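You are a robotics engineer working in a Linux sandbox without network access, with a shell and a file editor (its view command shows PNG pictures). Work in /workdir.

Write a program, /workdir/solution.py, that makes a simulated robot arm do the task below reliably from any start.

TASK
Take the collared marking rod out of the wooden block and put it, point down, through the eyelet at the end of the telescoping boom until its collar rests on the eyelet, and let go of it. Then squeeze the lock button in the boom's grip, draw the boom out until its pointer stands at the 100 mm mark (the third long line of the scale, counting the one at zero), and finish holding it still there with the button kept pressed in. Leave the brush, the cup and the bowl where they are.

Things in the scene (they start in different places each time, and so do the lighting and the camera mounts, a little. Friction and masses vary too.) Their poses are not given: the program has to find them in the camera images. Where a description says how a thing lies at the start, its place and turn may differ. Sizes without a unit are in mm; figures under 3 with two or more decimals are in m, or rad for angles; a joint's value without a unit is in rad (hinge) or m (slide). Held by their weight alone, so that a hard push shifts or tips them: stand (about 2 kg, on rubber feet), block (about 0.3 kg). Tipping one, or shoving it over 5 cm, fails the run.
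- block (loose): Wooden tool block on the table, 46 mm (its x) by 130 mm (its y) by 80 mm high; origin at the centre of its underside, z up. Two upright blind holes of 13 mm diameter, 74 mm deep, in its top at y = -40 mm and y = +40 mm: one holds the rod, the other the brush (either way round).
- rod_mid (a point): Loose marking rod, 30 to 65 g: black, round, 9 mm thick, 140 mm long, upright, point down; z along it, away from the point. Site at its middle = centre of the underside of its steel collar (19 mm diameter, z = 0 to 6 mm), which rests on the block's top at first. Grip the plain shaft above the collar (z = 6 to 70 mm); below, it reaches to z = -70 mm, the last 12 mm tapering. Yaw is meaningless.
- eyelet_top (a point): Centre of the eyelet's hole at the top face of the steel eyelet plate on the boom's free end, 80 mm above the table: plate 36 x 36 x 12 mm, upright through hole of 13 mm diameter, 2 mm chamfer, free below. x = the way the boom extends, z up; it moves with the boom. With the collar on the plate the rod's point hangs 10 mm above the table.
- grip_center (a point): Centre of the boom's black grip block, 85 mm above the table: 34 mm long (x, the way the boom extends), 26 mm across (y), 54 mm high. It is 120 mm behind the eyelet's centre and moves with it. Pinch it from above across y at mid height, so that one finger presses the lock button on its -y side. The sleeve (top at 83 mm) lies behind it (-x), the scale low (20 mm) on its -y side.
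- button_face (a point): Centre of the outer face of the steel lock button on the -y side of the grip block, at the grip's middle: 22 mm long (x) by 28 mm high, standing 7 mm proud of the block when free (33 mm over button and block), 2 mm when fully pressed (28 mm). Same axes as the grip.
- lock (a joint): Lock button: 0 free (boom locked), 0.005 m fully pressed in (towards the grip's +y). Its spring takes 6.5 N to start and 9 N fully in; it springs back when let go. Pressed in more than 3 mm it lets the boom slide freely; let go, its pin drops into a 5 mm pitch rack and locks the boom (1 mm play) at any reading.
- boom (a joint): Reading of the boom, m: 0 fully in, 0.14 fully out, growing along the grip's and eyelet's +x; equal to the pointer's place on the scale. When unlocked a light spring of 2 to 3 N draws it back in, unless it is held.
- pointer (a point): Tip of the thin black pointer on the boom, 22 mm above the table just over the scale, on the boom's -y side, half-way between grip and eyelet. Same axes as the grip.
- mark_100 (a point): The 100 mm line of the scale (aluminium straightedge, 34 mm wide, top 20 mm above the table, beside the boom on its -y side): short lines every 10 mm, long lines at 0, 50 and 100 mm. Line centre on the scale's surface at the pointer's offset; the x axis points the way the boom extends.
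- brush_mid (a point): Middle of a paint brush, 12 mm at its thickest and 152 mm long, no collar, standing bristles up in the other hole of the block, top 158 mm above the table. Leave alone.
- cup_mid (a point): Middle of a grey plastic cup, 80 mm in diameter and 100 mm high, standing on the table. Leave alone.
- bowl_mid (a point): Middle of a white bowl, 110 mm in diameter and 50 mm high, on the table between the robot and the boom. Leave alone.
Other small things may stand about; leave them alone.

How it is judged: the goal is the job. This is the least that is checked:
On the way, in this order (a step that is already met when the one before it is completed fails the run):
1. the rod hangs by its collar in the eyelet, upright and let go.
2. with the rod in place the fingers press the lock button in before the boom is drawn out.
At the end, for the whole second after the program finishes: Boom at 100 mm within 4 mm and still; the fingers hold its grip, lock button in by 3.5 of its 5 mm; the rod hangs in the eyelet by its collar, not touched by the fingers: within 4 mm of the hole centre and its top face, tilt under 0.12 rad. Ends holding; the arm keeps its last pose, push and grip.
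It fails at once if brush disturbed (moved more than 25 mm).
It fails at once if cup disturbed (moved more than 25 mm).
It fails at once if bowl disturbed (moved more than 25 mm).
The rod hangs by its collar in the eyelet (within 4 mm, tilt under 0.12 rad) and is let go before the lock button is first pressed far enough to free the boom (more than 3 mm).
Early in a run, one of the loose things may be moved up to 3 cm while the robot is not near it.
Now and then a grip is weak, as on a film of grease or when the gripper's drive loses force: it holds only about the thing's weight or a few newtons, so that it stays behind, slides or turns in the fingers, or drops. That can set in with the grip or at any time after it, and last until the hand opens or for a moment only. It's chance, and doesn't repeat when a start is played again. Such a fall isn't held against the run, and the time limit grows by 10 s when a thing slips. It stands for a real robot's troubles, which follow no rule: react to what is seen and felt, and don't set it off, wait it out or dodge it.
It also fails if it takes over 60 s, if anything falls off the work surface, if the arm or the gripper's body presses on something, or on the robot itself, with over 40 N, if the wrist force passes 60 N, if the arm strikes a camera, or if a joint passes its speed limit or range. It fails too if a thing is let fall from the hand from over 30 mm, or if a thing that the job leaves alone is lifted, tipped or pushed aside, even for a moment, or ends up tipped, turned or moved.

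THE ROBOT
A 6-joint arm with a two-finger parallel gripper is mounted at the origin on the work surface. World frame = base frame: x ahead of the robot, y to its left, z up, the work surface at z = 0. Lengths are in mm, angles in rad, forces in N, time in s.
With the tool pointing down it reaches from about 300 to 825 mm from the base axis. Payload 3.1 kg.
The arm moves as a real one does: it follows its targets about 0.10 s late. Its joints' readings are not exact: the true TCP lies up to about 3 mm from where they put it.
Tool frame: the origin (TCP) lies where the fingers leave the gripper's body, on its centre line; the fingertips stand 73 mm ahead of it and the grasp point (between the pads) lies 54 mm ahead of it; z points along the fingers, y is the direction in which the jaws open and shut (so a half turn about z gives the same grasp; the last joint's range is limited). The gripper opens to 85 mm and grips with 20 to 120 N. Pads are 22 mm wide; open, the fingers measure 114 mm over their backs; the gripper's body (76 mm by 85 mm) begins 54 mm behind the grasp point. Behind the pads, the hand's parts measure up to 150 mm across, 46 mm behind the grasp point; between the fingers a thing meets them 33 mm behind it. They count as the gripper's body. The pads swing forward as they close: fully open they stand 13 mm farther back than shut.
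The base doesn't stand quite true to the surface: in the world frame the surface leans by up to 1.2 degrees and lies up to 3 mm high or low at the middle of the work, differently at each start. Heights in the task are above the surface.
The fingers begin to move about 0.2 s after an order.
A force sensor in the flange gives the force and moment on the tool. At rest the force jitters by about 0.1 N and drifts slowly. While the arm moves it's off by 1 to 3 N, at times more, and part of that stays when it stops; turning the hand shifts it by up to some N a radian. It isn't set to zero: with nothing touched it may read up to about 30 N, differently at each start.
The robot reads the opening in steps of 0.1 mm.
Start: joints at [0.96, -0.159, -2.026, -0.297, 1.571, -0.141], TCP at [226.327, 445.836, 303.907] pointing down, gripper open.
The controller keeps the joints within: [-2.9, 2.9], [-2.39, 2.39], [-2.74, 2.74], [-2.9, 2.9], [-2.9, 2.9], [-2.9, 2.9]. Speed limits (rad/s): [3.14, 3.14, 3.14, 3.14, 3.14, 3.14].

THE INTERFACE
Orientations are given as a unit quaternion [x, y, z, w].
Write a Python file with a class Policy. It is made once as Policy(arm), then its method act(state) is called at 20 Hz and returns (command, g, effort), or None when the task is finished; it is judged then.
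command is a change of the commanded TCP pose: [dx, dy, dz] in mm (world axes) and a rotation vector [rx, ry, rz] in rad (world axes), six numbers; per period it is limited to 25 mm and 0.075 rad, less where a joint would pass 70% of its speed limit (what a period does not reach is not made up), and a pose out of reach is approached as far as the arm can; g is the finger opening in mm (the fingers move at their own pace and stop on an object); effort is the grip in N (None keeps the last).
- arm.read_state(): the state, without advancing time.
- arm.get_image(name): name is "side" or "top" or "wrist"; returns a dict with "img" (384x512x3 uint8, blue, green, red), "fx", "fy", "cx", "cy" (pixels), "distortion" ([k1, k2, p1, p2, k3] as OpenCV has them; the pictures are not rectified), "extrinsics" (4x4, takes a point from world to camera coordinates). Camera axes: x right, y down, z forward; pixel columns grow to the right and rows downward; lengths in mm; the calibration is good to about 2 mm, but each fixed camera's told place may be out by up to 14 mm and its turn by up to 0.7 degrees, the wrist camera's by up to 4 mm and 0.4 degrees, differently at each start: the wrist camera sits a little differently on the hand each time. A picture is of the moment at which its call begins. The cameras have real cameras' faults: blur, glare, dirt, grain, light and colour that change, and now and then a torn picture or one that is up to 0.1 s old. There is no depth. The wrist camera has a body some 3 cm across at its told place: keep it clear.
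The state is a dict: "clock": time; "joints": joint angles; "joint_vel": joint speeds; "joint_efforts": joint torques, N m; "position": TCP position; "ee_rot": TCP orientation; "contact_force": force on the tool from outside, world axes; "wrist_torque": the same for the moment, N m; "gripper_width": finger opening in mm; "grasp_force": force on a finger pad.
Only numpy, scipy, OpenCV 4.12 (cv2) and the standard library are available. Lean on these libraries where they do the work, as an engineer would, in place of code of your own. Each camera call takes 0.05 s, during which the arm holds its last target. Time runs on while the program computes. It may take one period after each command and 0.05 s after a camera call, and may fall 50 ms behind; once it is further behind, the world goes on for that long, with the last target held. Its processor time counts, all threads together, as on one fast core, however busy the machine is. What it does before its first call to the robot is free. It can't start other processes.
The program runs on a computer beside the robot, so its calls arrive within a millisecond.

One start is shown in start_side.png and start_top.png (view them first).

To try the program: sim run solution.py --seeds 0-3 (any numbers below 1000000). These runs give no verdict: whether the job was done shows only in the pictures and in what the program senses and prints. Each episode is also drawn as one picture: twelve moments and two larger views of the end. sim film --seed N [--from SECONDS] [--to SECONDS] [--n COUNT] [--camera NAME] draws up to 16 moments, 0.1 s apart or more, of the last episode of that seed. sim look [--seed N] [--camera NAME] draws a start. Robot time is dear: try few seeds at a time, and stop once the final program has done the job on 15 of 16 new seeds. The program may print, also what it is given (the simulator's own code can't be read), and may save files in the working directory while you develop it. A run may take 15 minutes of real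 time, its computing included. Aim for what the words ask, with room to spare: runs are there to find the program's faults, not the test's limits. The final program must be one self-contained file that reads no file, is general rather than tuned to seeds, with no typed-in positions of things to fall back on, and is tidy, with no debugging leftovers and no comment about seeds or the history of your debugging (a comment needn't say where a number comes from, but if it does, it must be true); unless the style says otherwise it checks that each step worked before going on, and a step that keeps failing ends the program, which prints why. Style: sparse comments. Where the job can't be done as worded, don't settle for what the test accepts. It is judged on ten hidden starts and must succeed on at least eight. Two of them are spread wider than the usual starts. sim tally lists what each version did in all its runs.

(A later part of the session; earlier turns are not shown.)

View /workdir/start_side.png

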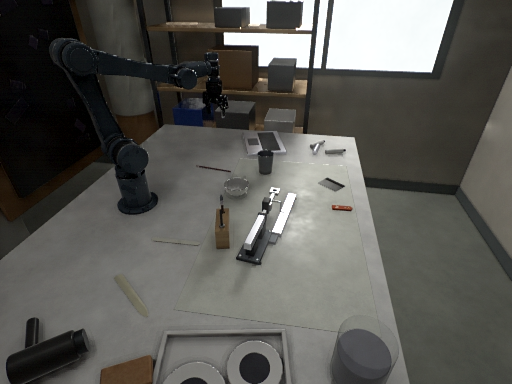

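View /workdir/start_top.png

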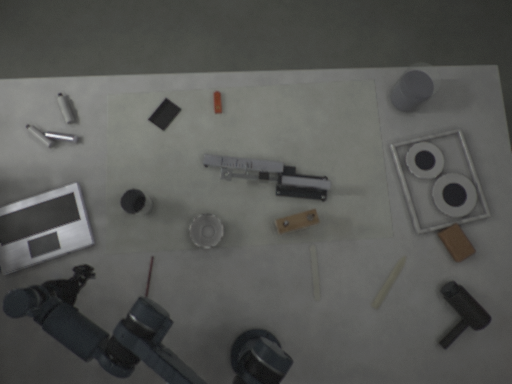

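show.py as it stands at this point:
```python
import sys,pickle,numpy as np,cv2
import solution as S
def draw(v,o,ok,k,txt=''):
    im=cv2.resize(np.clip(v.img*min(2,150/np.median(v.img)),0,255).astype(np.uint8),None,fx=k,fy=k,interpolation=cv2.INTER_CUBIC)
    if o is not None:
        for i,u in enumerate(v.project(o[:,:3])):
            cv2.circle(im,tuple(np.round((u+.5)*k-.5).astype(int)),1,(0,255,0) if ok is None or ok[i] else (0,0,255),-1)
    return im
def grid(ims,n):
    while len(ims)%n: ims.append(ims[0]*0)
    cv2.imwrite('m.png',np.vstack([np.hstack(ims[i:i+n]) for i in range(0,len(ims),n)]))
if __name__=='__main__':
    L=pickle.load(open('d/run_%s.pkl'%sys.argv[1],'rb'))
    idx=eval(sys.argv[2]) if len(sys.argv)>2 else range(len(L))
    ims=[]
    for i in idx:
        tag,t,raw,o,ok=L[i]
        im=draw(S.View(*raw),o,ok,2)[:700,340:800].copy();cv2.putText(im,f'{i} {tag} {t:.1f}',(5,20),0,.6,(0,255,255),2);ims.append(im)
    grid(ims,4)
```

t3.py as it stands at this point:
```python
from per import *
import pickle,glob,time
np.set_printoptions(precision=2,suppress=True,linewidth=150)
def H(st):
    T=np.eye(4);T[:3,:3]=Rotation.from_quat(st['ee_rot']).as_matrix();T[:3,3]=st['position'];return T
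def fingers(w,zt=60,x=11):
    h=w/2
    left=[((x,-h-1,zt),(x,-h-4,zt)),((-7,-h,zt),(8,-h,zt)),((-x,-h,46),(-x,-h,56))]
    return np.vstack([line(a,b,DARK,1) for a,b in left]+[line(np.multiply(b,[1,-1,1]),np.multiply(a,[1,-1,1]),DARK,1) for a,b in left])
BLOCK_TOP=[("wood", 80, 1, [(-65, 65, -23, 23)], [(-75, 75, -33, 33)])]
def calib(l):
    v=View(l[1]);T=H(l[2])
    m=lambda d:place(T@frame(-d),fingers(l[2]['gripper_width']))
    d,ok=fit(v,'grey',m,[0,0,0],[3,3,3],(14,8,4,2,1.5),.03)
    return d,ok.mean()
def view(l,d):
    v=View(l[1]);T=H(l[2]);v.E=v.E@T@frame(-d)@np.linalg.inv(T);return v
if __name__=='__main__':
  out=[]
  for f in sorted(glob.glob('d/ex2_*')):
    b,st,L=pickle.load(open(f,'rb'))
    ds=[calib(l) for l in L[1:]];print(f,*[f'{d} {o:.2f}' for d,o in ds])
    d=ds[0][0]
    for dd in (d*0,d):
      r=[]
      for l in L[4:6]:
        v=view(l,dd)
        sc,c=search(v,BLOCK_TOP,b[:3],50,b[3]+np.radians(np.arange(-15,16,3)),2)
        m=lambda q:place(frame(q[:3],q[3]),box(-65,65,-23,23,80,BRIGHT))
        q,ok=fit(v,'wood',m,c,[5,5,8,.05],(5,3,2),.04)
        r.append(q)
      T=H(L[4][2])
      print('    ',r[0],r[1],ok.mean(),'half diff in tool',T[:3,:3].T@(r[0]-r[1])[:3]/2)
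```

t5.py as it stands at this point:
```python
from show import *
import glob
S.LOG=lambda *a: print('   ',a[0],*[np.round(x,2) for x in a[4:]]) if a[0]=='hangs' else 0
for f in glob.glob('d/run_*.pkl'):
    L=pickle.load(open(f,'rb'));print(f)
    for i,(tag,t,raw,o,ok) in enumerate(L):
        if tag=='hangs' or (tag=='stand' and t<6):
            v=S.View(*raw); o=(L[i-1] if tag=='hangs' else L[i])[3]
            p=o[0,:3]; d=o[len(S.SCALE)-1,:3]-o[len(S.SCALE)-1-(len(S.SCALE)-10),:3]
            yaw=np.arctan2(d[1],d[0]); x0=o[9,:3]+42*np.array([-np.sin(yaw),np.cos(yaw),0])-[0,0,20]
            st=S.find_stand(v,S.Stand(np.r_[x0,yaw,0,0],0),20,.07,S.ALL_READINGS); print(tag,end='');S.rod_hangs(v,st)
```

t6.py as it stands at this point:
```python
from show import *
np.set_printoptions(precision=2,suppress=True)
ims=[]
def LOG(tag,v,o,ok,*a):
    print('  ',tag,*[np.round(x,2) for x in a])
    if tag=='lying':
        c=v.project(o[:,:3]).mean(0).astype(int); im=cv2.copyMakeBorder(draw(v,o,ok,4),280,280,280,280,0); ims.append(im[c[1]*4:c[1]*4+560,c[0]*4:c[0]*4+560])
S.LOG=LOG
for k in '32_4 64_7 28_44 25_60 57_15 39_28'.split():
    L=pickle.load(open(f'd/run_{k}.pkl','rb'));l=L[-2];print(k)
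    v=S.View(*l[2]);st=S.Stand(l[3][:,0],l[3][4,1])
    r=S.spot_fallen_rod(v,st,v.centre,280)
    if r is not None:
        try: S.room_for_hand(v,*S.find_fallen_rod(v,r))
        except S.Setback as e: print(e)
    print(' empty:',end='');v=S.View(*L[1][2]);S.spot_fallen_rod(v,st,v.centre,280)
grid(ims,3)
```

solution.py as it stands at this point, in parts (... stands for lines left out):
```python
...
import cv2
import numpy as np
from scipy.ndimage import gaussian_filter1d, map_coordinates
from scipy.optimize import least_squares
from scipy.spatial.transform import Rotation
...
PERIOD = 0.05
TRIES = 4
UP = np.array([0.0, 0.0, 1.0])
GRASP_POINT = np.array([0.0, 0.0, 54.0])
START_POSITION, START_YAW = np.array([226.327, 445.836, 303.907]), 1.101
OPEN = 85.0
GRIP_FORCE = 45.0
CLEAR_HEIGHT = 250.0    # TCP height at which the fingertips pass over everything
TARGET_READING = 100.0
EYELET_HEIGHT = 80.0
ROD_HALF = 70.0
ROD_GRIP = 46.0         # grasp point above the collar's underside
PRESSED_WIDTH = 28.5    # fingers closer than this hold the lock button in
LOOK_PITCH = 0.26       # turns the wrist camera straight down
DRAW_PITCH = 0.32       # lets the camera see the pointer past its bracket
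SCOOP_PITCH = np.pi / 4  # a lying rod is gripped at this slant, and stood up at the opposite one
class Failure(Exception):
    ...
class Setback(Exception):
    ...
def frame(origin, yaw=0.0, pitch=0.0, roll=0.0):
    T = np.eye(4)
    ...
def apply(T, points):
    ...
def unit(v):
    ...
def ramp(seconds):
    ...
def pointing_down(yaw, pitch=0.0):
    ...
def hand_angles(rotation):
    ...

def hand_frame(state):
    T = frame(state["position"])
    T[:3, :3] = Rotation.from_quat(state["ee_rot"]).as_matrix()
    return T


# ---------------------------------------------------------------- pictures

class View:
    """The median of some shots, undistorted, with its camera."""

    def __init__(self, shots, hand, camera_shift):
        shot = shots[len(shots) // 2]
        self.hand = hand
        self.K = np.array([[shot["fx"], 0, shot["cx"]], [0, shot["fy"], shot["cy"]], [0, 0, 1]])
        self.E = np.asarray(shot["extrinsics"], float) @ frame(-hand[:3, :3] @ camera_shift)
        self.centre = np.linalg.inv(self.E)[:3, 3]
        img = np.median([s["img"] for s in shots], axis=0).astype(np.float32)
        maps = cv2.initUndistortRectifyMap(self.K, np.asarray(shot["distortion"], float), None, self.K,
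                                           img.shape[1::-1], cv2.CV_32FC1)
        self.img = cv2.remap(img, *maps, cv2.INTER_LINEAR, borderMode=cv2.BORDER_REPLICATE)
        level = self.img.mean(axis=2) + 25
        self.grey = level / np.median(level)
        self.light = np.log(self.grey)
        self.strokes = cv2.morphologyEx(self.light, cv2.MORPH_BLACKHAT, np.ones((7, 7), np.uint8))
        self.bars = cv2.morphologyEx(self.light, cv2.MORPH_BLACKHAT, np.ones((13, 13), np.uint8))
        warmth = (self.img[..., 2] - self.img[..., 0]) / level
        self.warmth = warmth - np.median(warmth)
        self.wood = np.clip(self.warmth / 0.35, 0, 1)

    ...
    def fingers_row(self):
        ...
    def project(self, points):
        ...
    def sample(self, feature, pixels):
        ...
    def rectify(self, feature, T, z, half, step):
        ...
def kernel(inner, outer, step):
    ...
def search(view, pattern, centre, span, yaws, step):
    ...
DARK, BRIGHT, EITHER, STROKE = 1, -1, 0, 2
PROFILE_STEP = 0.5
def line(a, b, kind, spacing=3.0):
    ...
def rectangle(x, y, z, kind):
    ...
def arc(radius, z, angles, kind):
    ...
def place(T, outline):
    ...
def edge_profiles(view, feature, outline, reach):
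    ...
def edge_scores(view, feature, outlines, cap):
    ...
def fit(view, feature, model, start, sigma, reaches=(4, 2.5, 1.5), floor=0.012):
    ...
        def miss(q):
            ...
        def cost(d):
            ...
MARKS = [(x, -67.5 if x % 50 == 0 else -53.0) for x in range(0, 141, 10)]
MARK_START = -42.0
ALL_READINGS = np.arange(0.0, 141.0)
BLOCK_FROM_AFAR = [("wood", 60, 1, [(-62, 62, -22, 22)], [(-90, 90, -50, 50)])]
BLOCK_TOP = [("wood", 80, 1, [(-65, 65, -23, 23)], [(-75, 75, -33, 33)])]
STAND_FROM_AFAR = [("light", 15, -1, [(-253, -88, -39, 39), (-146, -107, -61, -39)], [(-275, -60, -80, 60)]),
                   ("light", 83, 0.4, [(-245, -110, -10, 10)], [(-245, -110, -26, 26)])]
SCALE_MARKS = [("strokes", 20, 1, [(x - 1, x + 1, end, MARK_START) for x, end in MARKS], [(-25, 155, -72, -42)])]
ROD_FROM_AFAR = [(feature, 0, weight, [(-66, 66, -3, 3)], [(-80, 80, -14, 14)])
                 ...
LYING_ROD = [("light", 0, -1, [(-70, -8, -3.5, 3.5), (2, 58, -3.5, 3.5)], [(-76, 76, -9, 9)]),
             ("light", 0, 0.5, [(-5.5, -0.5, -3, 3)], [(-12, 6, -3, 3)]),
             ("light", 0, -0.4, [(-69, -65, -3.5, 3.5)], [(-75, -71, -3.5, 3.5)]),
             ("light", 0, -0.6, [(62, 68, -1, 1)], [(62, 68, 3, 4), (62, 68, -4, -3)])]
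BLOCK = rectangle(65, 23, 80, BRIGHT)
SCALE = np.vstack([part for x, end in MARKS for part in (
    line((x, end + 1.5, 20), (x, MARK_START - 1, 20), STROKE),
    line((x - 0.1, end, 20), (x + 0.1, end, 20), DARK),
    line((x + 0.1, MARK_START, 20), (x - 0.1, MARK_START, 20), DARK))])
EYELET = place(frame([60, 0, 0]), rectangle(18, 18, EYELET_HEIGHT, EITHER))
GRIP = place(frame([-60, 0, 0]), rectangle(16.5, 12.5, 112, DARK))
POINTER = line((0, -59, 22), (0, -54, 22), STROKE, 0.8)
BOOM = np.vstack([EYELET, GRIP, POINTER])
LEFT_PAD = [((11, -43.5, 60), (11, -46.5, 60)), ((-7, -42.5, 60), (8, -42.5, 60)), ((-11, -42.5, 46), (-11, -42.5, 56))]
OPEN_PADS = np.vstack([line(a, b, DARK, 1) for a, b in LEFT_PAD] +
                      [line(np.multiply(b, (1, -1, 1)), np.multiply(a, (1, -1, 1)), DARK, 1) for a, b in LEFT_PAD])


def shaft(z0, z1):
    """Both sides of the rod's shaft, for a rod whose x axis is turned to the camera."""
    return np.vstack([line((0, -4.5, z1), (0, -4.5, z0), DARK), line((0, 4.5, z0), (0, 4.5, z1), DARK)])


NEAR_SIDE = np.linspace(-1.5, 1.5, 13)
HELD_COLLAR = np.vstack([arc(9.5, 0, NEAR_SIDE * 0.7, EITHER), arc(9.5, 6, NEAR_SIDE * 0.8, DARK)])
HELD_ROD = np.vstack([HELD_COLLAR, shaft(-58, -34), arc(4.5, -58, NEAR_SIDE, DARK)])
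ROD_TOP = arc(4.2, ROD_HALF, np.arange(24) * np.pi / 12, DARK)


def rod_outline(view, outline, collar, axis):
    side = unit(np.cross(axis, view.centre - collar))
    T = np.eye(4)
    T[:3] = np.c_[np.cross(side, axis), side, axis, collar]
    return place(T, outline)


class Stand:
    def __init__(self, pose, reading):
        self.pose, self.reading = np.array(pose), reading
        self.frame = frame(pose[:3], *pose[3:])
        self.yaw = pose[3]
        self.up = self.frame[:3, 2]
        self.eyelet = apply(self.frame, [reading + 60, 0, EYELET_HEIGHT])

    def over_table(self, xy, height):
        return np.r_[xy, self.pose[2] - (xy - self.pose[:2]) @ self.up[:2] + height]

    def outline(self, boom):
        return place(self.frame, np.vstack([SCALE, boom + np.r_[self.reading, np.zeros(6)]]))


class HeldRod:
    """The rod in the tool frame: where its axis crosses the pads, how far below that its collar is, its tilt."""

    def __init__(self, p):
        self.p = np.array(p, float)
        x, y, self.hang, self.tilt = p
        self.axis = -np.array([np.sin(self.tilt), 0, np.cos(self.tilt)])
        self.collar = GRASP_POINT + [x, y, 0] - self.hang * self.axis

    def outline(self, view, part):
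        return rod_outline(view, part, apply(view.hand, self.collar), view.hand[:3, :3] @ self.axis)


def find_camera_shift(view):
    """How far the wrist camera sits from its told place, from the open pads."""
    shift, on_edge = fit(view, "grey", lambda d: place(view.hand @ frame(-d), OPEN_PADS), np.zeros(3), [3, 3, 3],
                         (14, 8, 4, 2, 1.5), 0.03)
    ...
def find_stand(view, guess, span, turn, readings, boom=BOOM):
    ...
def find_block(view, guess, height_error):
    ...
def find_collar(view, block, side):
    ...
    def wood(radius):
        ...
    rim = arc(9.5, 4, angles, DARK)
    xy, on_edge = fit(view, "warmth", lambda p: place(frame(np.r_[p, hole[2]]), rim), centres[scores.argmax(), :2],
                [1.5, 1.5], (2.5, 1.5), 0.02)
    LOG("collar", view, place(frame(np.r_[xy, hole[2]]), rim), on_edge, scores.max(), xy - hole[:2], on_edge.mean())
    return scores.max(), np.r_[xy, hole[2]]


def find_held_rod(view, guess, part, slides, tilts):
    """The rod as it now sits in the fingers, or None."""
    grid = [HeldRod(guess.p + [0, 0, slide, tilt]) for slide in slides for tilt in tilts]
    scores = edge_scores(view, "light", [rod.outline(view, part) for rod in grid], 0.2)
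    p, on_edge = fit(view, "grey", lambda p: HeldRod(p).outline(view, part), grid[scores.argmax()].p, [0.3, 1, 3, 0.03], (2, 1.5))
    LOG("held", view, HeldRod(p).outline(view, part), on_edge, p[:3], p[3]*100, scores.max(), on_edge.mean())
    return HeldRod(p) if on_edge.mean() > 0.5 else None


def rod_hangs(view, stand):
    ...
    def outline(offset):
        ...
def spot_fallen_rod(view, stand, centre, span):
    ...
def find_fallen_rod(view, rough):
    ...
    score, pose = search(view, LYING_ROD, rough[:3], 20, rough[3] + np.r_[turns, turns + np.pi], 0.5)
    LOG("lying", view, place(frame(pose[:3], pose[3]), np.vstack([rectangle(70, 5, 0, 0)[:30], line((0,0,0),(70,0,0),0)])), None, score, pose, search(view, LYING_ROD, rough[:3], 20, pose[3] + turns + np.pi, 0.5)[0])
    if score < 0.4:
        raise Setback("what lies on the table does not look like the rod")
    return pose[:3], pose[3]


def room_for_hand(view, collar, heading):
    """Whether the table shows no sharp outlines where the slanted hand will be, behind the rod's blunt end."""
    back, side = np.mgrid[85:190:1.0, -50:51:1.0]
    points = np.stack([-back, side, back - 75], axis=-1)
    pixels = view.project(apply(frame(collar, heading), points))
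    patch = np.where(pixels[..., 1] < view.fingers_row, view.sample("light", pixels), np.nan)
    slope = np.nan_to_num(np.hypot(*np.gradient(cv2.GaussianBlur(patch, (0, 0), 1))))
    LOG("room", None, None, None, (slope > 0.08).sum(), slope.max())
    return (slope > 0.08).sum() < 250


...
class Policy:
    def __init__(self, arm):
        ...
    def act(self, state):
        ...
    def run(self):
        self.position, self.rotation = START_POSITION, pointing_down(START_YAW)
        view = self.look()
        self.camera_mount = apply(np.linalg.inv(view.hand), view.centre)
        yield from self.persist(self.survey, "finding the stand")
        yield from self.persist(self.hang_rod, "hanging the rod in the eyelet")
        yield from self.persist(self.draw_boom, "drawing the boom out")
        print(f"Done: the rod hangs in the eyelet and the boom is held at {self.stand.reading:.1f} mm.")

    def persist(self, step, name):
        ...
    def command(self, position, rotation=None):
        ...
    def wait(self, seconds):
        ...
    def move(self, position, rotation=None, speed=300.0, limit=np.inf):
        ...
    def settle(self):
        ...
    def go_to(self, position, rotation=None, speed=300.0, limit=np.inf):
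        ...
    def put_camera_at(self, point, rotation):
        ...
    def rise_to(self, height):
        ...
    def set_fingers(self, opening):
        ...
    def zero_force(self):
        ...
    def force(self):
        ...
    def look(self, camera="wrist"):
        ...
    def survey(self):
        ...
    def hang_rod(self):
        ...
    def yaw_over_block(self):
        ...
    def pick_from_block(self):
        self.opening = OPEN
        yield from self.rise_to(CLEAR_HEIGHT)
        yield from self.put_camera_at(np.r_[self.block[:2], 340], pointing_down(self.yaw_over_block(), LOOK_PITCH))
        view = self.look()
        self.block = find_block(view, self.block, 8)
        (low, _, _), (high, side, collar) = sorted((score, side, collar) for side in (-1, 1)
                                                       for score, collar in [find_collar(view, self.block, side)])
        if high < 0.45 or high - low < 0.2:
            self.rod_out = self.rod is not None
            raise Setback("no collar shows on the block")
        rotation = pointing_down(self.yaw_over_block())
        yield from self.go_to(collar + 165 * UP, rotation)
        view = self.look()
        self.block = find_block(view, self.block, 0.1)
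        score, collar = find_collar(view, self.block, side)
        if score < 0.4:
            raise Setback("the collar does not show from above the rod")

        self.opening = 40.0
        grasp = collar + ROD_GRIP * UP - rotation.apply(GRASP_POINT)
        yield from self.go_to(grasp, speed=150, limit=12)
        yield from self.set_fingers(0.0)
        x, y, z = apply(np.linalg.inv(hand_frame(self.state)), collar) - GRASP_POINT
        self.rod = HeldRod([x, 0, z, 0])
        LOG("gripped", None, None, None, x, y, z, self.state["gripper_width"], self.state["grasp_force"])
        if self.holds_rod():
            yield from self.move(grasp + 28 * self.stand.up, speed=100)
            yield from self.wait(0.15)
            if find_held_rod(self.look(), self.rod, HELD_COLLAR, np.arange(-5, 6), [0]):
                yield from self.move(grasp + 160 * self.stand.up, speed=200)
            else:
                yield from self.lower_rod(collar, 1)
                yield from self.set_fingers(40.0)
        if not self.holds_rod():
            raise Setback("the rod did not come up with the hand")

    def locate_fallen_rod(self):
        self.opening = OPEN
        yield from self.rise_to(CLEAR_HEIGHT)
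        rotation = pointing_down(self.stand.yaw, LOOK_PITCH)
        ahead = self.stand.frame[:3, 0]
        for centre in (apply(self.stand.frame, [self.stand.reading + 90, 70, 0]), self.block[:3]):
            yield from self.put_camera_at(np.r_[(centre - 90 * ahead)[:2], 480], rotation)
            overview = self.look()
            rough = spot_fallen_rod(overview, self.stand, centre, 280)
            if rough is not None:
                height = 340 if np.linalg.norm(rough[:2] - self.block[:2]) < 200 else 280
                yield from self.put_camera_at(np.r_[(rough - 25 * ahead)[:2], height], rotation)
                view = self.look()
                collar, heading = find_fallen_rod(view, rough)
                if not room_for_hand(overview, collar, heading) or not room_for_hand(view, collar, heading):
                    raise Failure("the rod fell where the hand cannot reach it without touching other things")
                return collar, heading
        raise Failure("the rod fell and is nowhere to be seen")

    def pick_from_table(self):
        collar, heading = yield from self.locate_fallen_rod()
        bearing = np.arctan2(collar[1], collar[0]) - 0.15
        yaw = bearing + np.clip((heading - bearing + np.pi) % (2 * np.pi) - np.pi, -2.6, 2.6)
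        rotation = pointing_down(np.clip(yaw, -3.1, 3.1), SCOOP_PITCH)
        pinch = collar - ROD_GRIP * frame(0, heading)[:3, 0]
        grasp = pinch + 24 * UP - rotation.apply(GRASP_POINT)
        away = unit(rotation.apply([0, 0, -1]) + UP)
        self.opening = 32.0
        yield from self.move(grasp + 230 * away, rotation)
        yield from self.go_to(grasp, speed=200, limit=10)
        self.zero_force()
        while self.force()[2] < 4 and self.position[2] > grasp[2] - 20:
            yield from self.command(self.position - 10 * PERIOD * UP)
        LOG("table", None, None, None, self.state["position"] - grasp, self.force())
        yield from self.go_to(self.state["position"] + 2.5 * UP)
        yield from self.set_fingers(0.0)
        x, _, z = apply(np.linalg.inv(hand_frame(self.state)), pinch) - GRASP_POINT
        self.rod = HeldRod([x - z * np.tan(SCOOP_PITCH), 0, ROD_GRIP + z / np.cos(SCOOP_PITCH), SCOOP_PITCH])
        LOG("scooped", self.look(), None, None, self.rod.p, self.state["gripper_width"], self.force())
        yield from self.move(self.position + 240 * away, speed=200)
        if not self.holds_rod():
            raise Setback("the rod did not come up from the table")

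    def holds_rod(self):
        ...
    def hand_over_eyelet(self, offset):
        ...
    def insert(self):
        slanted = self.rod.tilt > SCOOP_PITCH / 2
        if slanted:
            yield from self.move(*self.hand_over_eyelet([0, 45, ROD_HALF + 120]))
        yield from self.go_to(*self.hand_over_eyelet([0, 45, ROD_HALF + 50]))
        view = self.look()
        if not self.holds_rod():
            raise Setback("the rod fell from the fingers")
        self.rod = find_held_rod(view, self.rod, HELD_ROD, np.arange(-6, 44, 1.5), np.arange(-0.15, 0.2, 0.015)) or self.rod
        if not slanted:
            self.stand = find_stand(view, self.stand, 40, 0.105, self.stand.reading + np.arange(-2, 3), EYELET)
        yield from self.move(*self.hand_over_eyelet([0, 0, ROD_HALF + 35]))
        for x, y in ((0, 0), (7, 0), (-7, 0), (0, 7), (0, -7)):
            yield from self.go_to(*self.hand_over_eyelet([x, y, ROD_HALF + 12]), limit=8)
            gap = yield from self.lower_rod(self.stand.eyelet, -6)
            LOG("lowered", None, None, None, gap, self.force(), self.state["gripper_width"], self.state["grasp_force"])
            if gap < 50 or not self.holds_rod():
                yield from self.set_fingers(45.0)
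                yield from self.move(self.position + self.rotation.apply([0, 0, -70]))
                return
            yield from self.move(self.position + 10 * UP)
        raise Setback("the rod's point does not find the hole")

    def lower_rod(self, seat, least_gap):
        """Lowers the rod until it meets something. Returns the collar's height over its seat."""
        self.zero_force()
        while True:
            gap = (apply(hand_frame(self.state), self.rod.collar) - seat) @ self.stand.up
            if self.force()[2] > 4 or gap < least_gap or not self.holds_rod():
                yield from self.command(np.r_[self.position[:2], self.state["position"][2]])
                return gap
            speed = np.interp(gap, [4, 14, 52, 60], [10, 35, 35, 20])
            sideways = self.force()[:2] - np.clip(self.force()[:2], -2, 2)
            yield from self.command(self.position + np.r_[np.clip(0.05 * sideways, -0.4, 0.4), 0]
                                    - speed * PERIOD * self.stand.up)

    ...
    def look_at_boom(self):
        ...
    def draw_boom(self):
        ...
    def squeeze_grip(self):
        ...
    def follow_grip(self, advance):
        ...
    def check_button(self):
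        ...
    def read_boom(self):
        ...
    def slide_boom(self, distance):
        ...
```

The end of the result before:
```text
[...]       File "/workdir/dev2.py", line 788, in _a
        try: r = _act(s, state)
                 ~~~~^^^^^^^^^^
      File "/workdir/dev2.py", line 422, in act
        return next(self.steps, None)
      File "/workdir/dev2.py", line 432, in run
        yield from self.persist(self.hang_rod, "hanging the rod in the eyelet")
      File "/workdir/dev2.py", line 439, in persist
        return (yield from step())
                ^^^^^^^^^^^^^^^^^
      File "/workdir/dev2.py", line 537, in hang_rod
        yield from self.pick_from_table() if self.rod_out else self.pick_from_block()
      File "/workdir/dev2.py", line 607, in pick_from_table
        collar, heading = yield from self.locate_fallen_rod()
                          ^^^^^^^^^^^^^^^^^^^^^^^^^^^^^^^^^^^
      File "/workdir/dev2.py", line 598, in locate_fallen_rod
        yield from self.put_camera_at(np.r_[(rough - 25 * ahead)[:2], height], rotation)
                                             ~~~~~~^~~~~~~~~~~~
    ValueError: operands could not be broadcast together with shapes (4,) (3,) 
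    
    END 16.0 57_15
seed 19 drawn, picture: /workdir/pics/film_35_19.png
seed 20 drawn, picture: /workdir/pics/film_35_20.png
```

```bash
cd /workdir; sed -i 's/np.r_\[(rough - 25 \* ahead)\[:2\], height\]/np.r_[rough[:2] - 25 * ahead[:2], height]/' solution.py; python3 - <<'E'
from show import *
import glob
ims=[]
for f in sorted(glob.glob('d/run_*.pkl')):
    for tag,t,raw,o,ok in pickle.load(open(f,'rb')):
        if tag=='held' and len(o)==26:
            im=draw(S.View(*raw),o,ok,5)[185*5:250*5,240*5:315*5].copy();cv2.putText(im,f'{f[6:-4]} {ok.mean():.2f}',(5,20),0,.6,(0,255,255),2);ims.append(im)
grid(ims,5)
E
```

View /workdir/m.png

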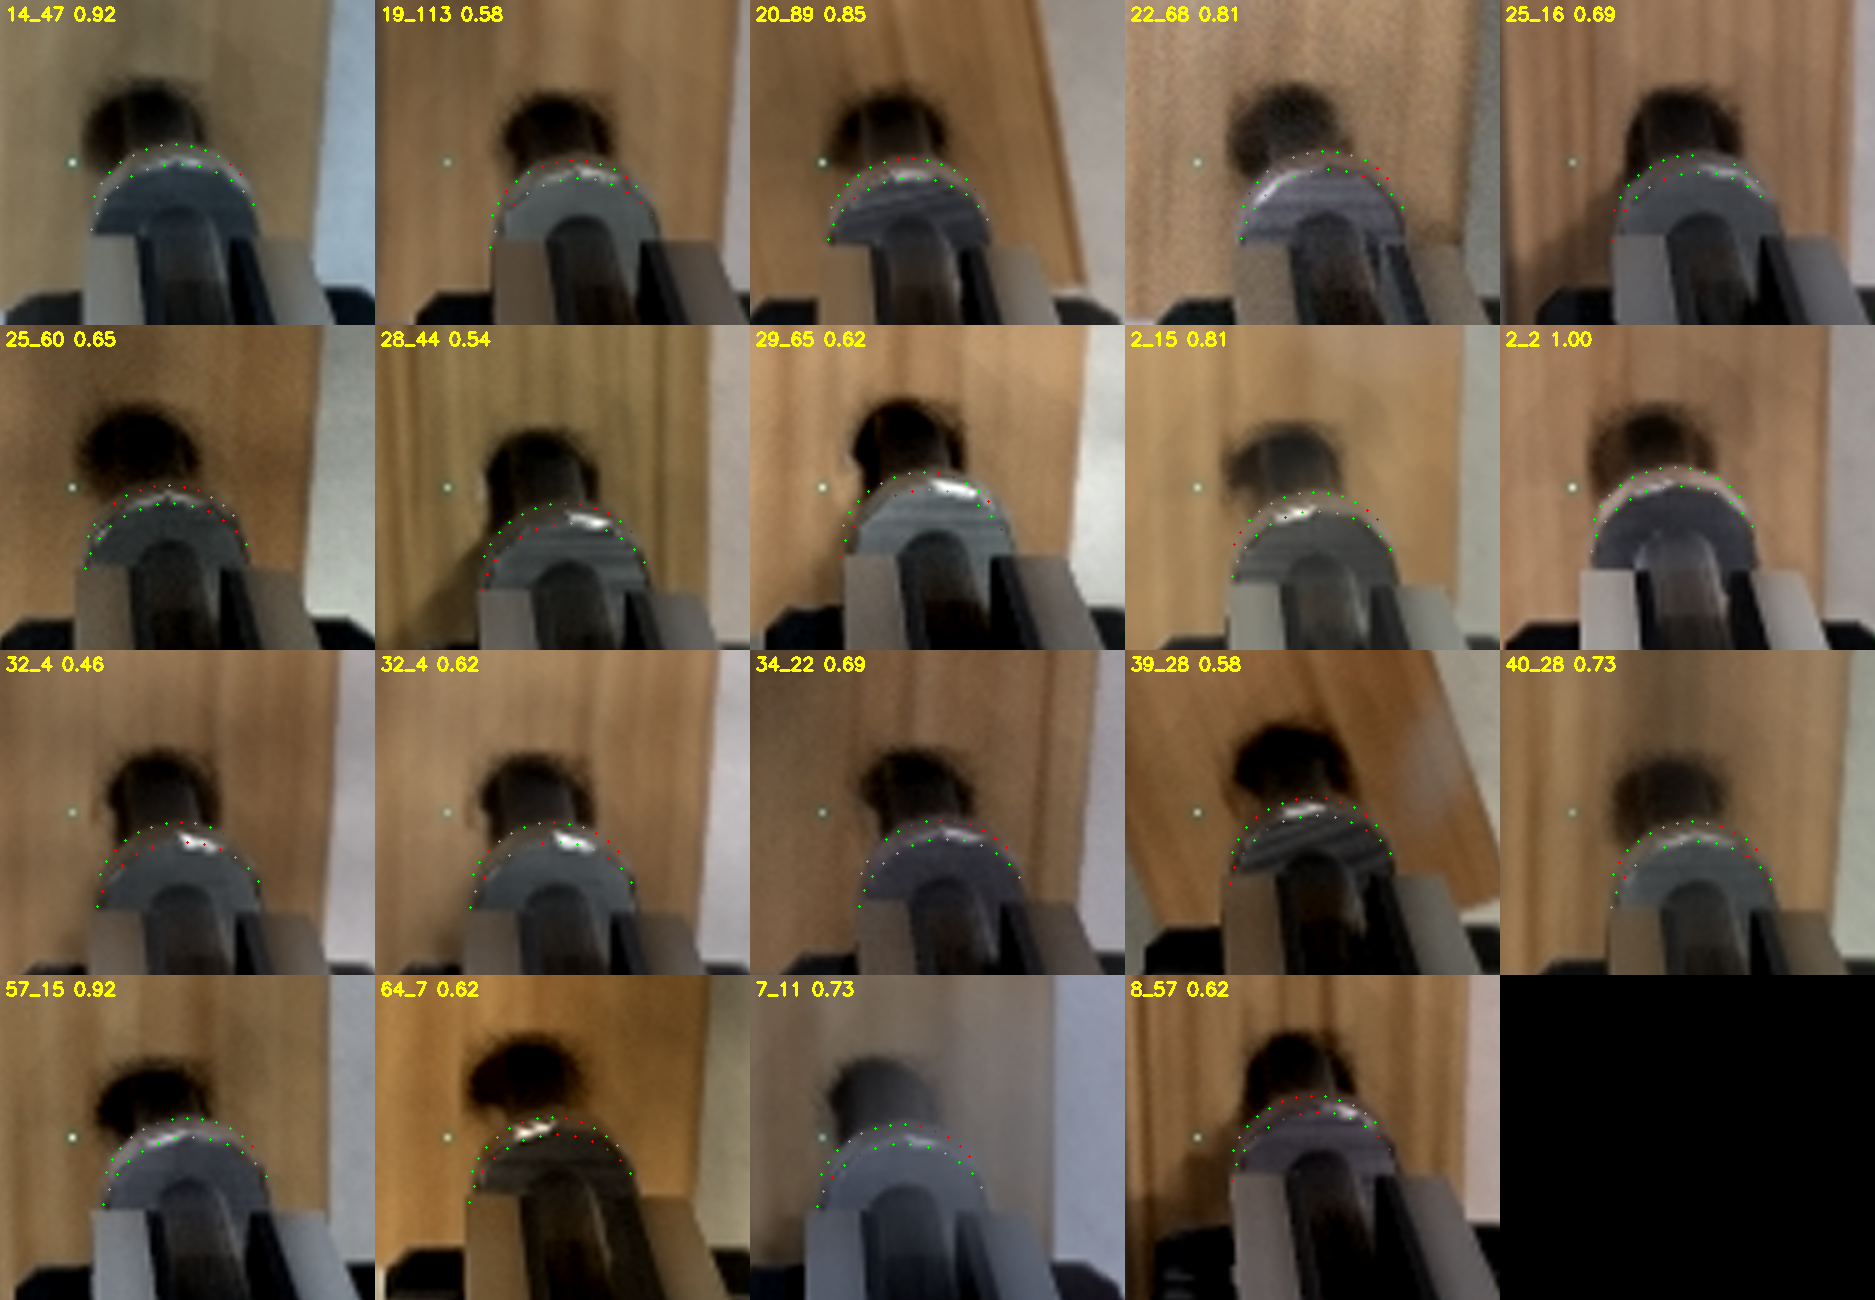

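```bash
cd /workdir; python3 - <<'E'
s=open('solution.py').read()
def rep(a,b):
    global s
    assert s.count(a)==1,a
    s=s.replace(a,b)
rep('''            yield from self.move(grasp + 28 * self.stand.up, speed=100)
            yield from self.wait(0.15)
            if find_held_rod(self.look(), self.rod, HELD_COLLAR, np.arange(-5, 6), [0]):
''','''            before = self.look()
            yield from self.move(grasp + 28 * self.stand.up, speed=100)
            yield from self.wait(0.15)
            if not collar_slid(before, self.look(), self.rod) and self.state["grasp_force"] > GRIP_FORCE / 2:
''')
rep('''HELD_COLLAR = np.vstack([arc(9.5, 0, NEAR_SIDE * 0.7, EITHER), arc(9.5, 6, NEAR_SIDE * 0.8, DARK)])
HELD_ROD = np.vstack([HELD_COLLAR, shaft(-58, -34), arc(4.5, -58, NEAR_SIDE, DARK)])''','''HELD_ROD = np.vstack([arc(9.5, 0, NEAR_SIDE * 0.7, EITHER), arc(9.5, 6, NEAR_SIDE * 0.8, DARK),
                      shaft(-58, -34), arc(4.5, -58, NEAR_SIDE, DARK)])''')
a=s.index("def rod_outline");b=s.index("class Stand")
s=s[:a]+s[b:]
rep('''    def outline(self, view, part):
        return rod_outline(view, part, apply(view.hand, self.collar), view.hand[:3, :3] @ self.axis)
''','''    def outline(self, view):
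        side = unit(np.cross(self.axis, view.mount - self.collar))
        T = np.eye(4)
        T[:3] = np.c_[np.cross(side, self.axis), side, self.axis, self.collar]
        return place(view.hand @ T, HELD_ROD)
''')
rep("        self.centre = np.linalg.inv(self.E)[:3, 3]\n","        self.centre = np.linalg.inv(self.E)[:3, 3]\n        self.mount = apply(np.linalg.inv(hand), self.centre)\n")
rep('''        view = self.look()
        self.camera_mount = apply(np.linalg.inv(view.hand), view.centre)
''','''        self.camera_mount = self.look().mount
''')
s=s.replace(".outline(view, part)",".outline(view)")
rep("def find_held_rod(view, guess, part, slides, tilts):","def find_held_rod(view, guess):")
rep('''    """The rod as it now sits in the fingers, or None."""
    grid = [HeldRod(guess.p + [0, 0, slide, tilt]) for slide in slides for tilt in tilts]''','''    """The rod as it now sits in the fingers, or the guess if it does not show clearly."""
    grid = [HeldRod(guess.p + [0, 0, slide, tilt])
            for slide in np.arange(-6, 44, 1.5) for tilt in np.arange(-0.15, 0.2, 0.015)]''')
rep("if on_edge.mean() > 0.5 else None\n",'''if on_edge.mean() > 0.5 else guess


def collar_slid(before, after, rod):
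    u, v = before.project(apply(before.hand, rod.collar + 6 * rod.axis)).astype(int)
    match = cv2.matchTemplate(after.light[v - 40:v + 3, u - 16:u + 16], before.light[v - 16:v, u - 11:u + 11],
                              cv2.TM_CCOEFF_NORMED)
    LOG("slid", after, None, None, cv2.minMaxLoc(match)[3], match.max())
    return abs(cv2.minMaxLoc(match)[3][1] - 24) > 1
''')
rep("find_held_rod(view, self.rod, HELD_ROD, np.arange(-6, 44, 1.5), np.arange(-0.15, 0.2, 0.015)) or self.rod","find_held_rod(view, self.rod)")
open('solution.py','w').write(s)
E
cat > r2.sh <<'E'
cat solution.py exp.py shim.py > dev2.py; sim run dev2.py --seeds $1 >out.txt; grep -v "  at" out.txt | sed -n '/gripped/,/END/p;/^seed/p;/peaks/p' | cut -c1-150
E
bash r2.sh 19-20
```

```text
seed 19: stopped at 29.29 s: the arm or the gripper's body pressed on something with over 40 N (arm upper on table_c0) (29.29 s, 0.92 s of it while th
  peaks (forces smoothed over 0.04 s; joint_speed as a share of its limit): {'wrist_N': 31.95, 'joint_speed': 0.7}
    10.78 gripped 0.49 0.19 46.14 7.62 44.56
    11.68 slid [ 5 24] 0.83
    forced drop 31
    15.1 s, hanging the rod in the eyelet: the rod fell from the fingers
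    17.55 spot 0.77 [691.19 105.35  10.75   0.89]
    19.67 lying 1.94 [687.68 104.98  10.75   4.03] 1.53
    19.67 room 60 0.34
    19.67 room 0 0.02
    27.6 s, hanging the rod in the eyelet: the hand met something on its way
seed 20: ran (55.35 s, 1.25 s of it while the program computed)
seed 20: ran (55.35 s, 1.25 s of it while the program computed)
  peaks (forces smoothed over 0.04 s; joint_speed as a share of its limit): {'wrist_N': 38.36, 'joint_speed': 0.48}
  peaks (forces smoothed over 0.04 s; joint_speed as a share of its limit): {'wrist_N': 38.36, 'joint_speed': 0.48}
  printed:
     4.17 shift [-0.66 -0.31  1.98] 0.89
     4.50 stand [610.37 -46.77   3.42] [80.54  0.2  -0.53] 9.43 0.99 0.72 0.73
     6.55 block [ 456.93 -184.88   -0.1     1.46] 0.98
     6.55 collar 0.22 [ 1.53 -3.51] 0.38
     6.55 collar 0.92 [0.11 1.07] 1.0
     8.45 block [ 456.85 -185.67   -0.1     1.46] 0.9
     8.45 collar 0.93 [-0.    0.21] 1.0
    10.15 gripped 0.9 -0.04 46.23 7.62 44.72
    10.45  !! w 7.6->8.5 f 45->14 [ 461. -146.  180.]
    11.05 slid [ 6 23] 0.83
    forced drop 5
    14.1 s, hanging the rod in the eyelet: the rod fell from the fingers
    16.43 spot 1.01 [552.41  -7.71  10.43   0.99]
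    18.64 lying 2.11 [552.96  -8.68  10.43   4.12] 1.64
    18.64 room 155 0.39
    18.64 room 247 0.49
    25.5 s, hanging the rod in the eyelet: the hand met something on its way
    30.79 spot 0.99 [552.41  -7.71  10.43   0.99]
    32.88 lying 2.14 [552.96  -8.68  10.43   4.12] 1.68
    32.88 room 159 0.42
    32.88 room 236 0.5
    39.7 s, hanging the rod in the eyelet: the hand met something on its way
    45.07 spot 0.99 [552.41  -7.71  10.43   0.99]
    47.20 lying 2.15 [552.96  -8.68  10.43   4.12] 1.66
    47.20 room 197 0.41
    47.20 room 222 0.5
    54.0 s, hanging the rod in the eyelet: the hand met something on its way
    Gave up: hanging the rod in the eyelet failed 4 times; last, the hand met something on its way
    END 54.0 57_15
seed 19 drawn, picture: /workdir/pics/film_37_19.png
seed 20 drawn, picture: /workdir/pics/film_37_20.png
```

```bash
cd /workdir; grep "  at" out.txt | head -40; sim film --seed 19 --from 19.5 --to 29.2 --n 12 --camera side;  sim film --seed 20 --from 18.5 --to 25 --n 12 --camera side
```

```text
     4.38   at [-0.15  0.19 -0.04] [-0.06  0.01  0.03]
     7.53   at [0.82 1.5  0.  ] [-0.    0.    0.17]
     8.93   at [-0.03  0.01  0.23] [-0.01 -0.01  0.01]
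    10.18   at [-0.19 -0.47  0.41] [-0.03 -0.04 -0.05]
    15.07   at [-0.08  0.54 -0.01] [0.02 0.01 0.04]
    17.23   at [0.02 1.4  0.3 ] [-0.02 -0.02  0.13]
    19.25   at [-0.11 -0.03  0.1 ] [0.02 0.   0.01]
     4.02   at [-0.14 -0.17 -0.02] [-0.02 -0.   -0.01]
     6.40   at [-0.28 -0.75  0.26] [ 0.01 -0.04 -0.09]
     8.30   at [0.02 0.04 0.21] [-0.   -0.02  0.  ]
     9.55   at [-0.17 -0.88  0.41] [-0.02 -0.05 -0.15]
    14.05   at [ 0.03 -1.51  0.  ] [-0.08  0.01 -0.13]
    16.15   at [ 0.   -0.02 -0.  ] [ 0.01 -0.   -0.01]
    18.32   at [0.08 0.04 0.16] [ 0.02 -0.02 -0.  ]
    30.49   at [-0.12 -0.19 -0.13] [-0.09  0.03 -0.  ]
    32.54   at [ 0.13 -0.03  0.25] [ 0.01 -0.02 -0.  ]
    44.73   at [-0.13 -0.19 -0.14] [-0.09  0.03  0.  ]
    46.87   at [ 0.1  -0.    0.22] [ 0.01 -0.02 -0.  ]
picture: /workdir/pics/part_0_19.png
picture: /workdir/pics/part_1_20.png
```

View /workdir/pics/part_0_19.png

View /workdir/pics/part_1_20.png

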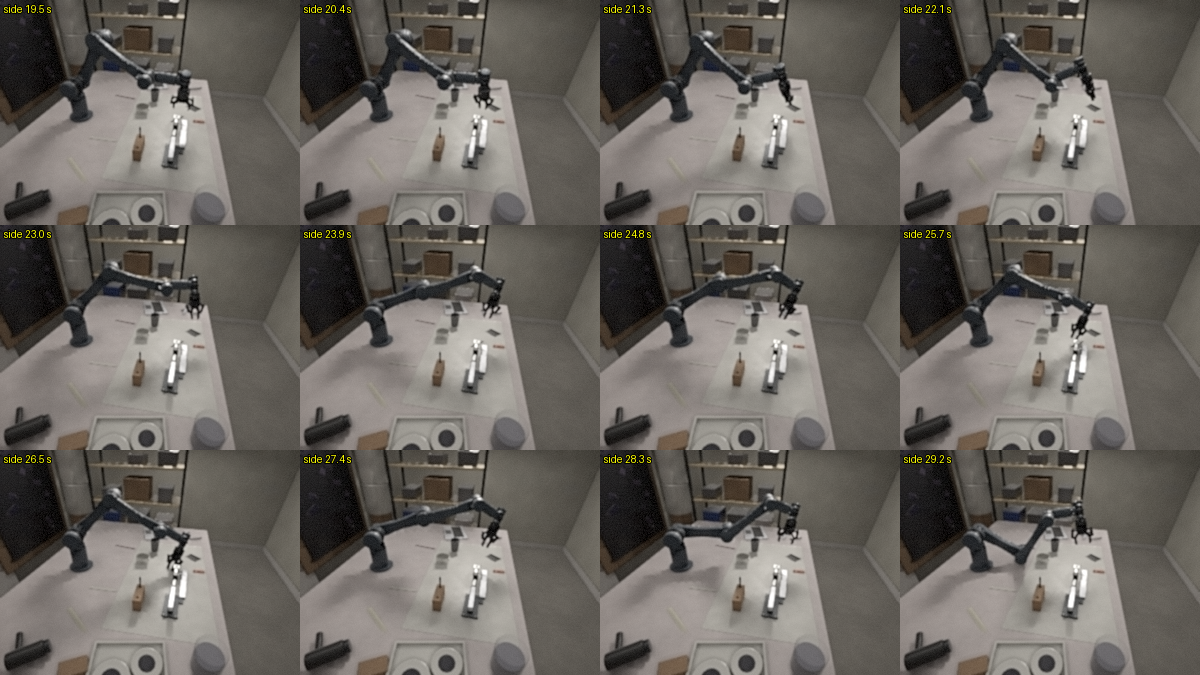

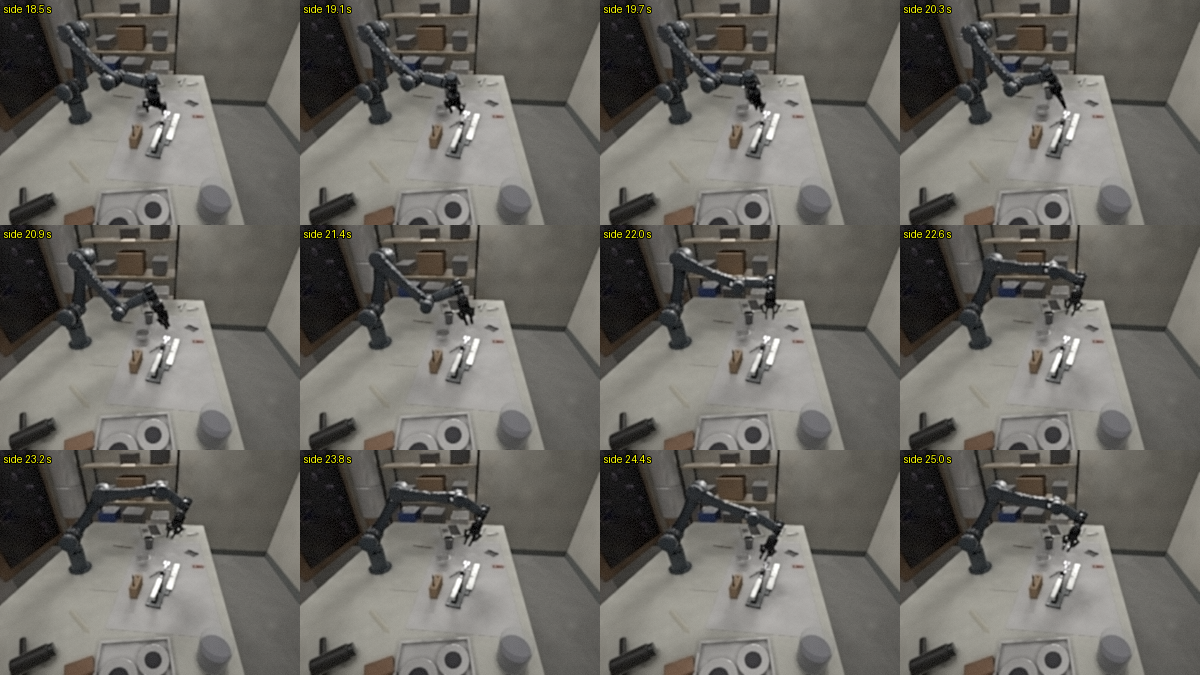

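```bash
cd /workdir; cat > t7.py <<'E'
from t3 import *
D=[l[2] for f in glob.glob('d/ex2_*') for l in pickle.load(open(f,'rb'))[2]]
def fk(p,st):
    h,a,b,c,d,o=p;j=st['joints'];ph=j[1]-j[2]+j[3]
    r=a*np.sin(j[1])+b*np.sin(j[1]-j[2])+c*np.sin(ph);z=h+a*np.cos(j[1])+b*np.cos(j[1]-j[2])+c*np.cos(ph)
    return apply(frame(0,j[0]),[r,o,z])+d*H(st)[:3,2]
r=least_squares(lambda p:np.concatenate([fk(p,s)-s['position'] for s in D]),[200,400,400,200,200,70]);print(r.x,np.abs(r.fun).max())
E
python3 t7.py
```

```text
[234.23 338.05 356.35 207.65 159.91  70.29] 3.126388037344441e-13
```

```bash
cd /workdir; python3 - <<'E'
s=open('solution.py').read()
def rep(a,b):
    global s
    assert s.count(a)==1,a
    s=s.replace(a,b)
def between(a,b,new):
    global s
    i=s.index(a);j=s.index(b,i) if b else len(s)
    s=s[:i]+new+s[j:]
rep('''# ---------------------------------------------------------------- pictures''','''def within_reach(position, rotation):
    """Whether the elbow stays bent in this pose."""
    shoulder_height, stretched, wrist_link, hand_length, side_offset = 234.2, 694.4, 207.7, 159.9, 70.3
    fingers = rotation.apply(UP)
    wrist = position - hand_length * fingers
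    base = frame(0, np.arctan2(wrist[1], wrist[0]) - np.arcsin(side_offset / np.linalg.norm(wrist[:2])))[:3, :3]
    wrist, fingers = wrist @ base, fingers @ base
    forearm_end = wrist[::2] - wrist_link * unit(np.array([-fingers[2], fingers[0]]))
    return np.linalg.norm(forearm_end - [0, shoulder_height]) < stretched - 15


# ---------------------------------------------------------------- pictures''')
rep('''

def shaft(z0''','''# Fingers, links, knuckles and body of the partly open hand: half sizes in x and y, and span in z.
HAND = np.vstack([np.mgrid[-x:x:3j, -y:y:13j, z0:z1:12j].reshape(3, -1).T
                  for x, y, z0, z1 in ((11, 26, 38, 73), (18, 45, 20, 38), (20, 68, -10, 20), (42, 45, -160, 0))])


def shaft(z0''')
rep('''    def outline(self, boom):''','''    def boxes(self):
        r = self.reading
        return [(-255, -88, -61, 39, 20), (-255, -88, -14, 14, 85), (-107, 168, -74, -38, 20),
                (-88, r + 78, -18, 18, 80), (r - 5, r + 5, -45, 0, 80), (r - 77, r - 43, -20, 13, 112)]

    def outline(self, boom):''')
rep('''def room_for_hand''','''def touches(points, T, boxes, margin=4):
    """Whether any point lies in or under a box (x0, x1, y0, y1, top) of frame T."""
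    x, y, z = apply(np.linalg.inv(T), points).T
    return any(((x0 - margin < x) & (x < x1 + margin) & (y0 - margin < y) & (y < y1 + margin) & (z < top + margin)).any()
               for x0, x1, y0, y1, top in boxes)


def room_for_hand''')
between("    def pick_from_table","        self.zero_force()\n        while self.force()[2] < 4 and",'''    def plan_scoop(self, collar, heading):
        """A slanted grip on the lying rod that the arm reaches, clear of stand and block."""
        bearing = np.arctan2(collar[1], collar[0]) - 0.15
        yaw = bearing + np.clip((heading - bearing + np.pi) % (2 * np.pi) - np.pi, -2.6, 2.6)
        rotation = pointing_down(np.clip(yaw, -3.1, 3.1), SCOOP_PITCH)
        for distance in (ROD_GRIP, ROD_GRIP + 10, ROD_GRIP - 10):
            pinch = collar - distance * frame(0, heading)[:3, 0]
            grasp = pinch + 24 * UP - rotation.apply(GRASP_POINT)
            hand = grasp - 8 * UP + rotation.apply(HAND)
            if (within_reach(grasp + 180 * UP, rotation) and not touches(hand, self.stand.frame, self.stand.boxes())
                    and not touches(hand, frame(self.block[:3], self.block[3]), [(-65, 65, -23, 23, 160)])):
                return distance, pinch, grasp, rotation
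        raise Failure("the rod fell where the hand cannot get at it")

    def pick_from_table(self):
        collar, heading = yield from self.locate_fallen_rod()
        distance, pinch, grasp, rotation = self.plan_scoop(collar, heading)
        above = grasp + 180 * UP
        self.opening = 32.0
        yield from self.move(above, rotation)
        yield from self.move(grasp + 60 * UP, speed=200, limit=8)
        yield from self.go_to(grasp, speed=70, limit=8)
''')
rep("ROD_GRIP + z / np.cos","distance + z / np.cos")
rep("yield from self.move(self.position + 240 * away, speed=200)","yield from self.move(above, speed=200, limit=10)")
rep("the rod fell where the hand cannot reach it without touching other things","the rod fell too close to other things")
open('solution.py','w').write(s)
E
cat > t8.py <<'E'
from show import *
S.LOG=lambda *a: print(a[4],end=' ')
# corridor aimed at the bowl from several sides
for k,px in (('28_44',(147,172)),('64_7',None)):
    if px is None: continue
    v=S.View(*pickle.load(open(f'd/run_{k}.pkl','rb'))[-2][2])
    d=np.linalg.inv(v.E)[:3,:3]@np.linalg.inv(v.K)@[*px,1];c=v.centre+d*(50-v.centre[2])/d[2]
    for dist in (150,180,210):
      for side in (0,60):
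        for h in (-1.57,0,1.57,3.14): S.room_for_hand(v,np.r_[c[:2]+dist*np.array([np.cos(h),np.sin(h)])+side*np.array([-np.sin(h),np.cos(h)]),8],h)
        print(dist,side)
E
python3 t8.py; bash r2.sh 16-16; bash r2.sh 21-21
```

```text
946 785 567 679 150 0
511 536 251 588 150 60
656 589 353 402 180 0
434 465 132 277 180 60
579 357 263 0 210 0
386 308 0 0 210 60
seed 16: ran (18.72 s, 0.52 s of it while the program computed)
  peaks (forces smoothed over 0.04 s; joint_speed as a share of its limit): {'wrist_N': 2.97, 'joint_speed': 0.27}
     9.32 gripped -0.47 -0.12 46.13 7.62 44.51
    10.22 slid [ 5 24] 0.92
    forced drop 5
    13.4 s, hanging the rod in the eyelet: the rod fell from the fingers
    15.32 spot 0.56 [569.87  26.39   9.     0.89]
    17.42 lying 0.86 [557.84  10.42   9.     4.07] 0.72
    17.42 room 1009 0.38
    Gave up: the rod fell too close to other things
    END 17.1 32_4
seed 16 drawn, picture: /workdir/pics/film_38_16.png
seed 21: ran (43.83 s, 1.73 s of it while the program computed)
  peaks (forces smoothed over 0.04 s; joint_speed as a share of its limit): {'wrist_N': 18.85, 'joint_speed': 0.46}
     9.99 gripped 0.16 -0.14 46.25 7.62 44.68
    10.89 slid [ 5 24] 0.91
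    forced drop 5
    14.4 s, hanging the rod in the eyelet: the rod fell from the fingers
    16.82 spot 0.36 [ 377.74 -114.69    8.33    1.47]
    18.86 lying 0.98 [ 376.34 -134.64    8.33    4.64] 0.84
    18.86 room 205 0.12
    18.86 room 93 0.11
    26.51 table [ 4.06 -1.04 -8.45] [-2.54  1.62  4.32]
    28.06 scooped [-27.55   0.    64.04   0.79] 5.12 [ 0.05 -0.3   0.1 ]
    33.23 held [-27.54   0.9   58.62] 73.09 0.05 0.25
    34.5 s, hanging the rod in the eyelet: the hand met something on its way
    37.22 held [-27.55   1.11  59.53] 70.44 0.06 0.24
    38.5 s, hanging the rod in the eyelet: the hand met something on its way
    41.23 held [-27.55   0.84  58.42] 73.76 0.06 0.22
    42.5 s, hanging the rod in the eyelet: the hand met something on its way
    Gave up: hanging the rod in the eyelet failed 4 times; last, the hand met something on its way
    END 42.5 39_28
seed 21 drawn, picture: /workdir/pics/film_39_21.png
```

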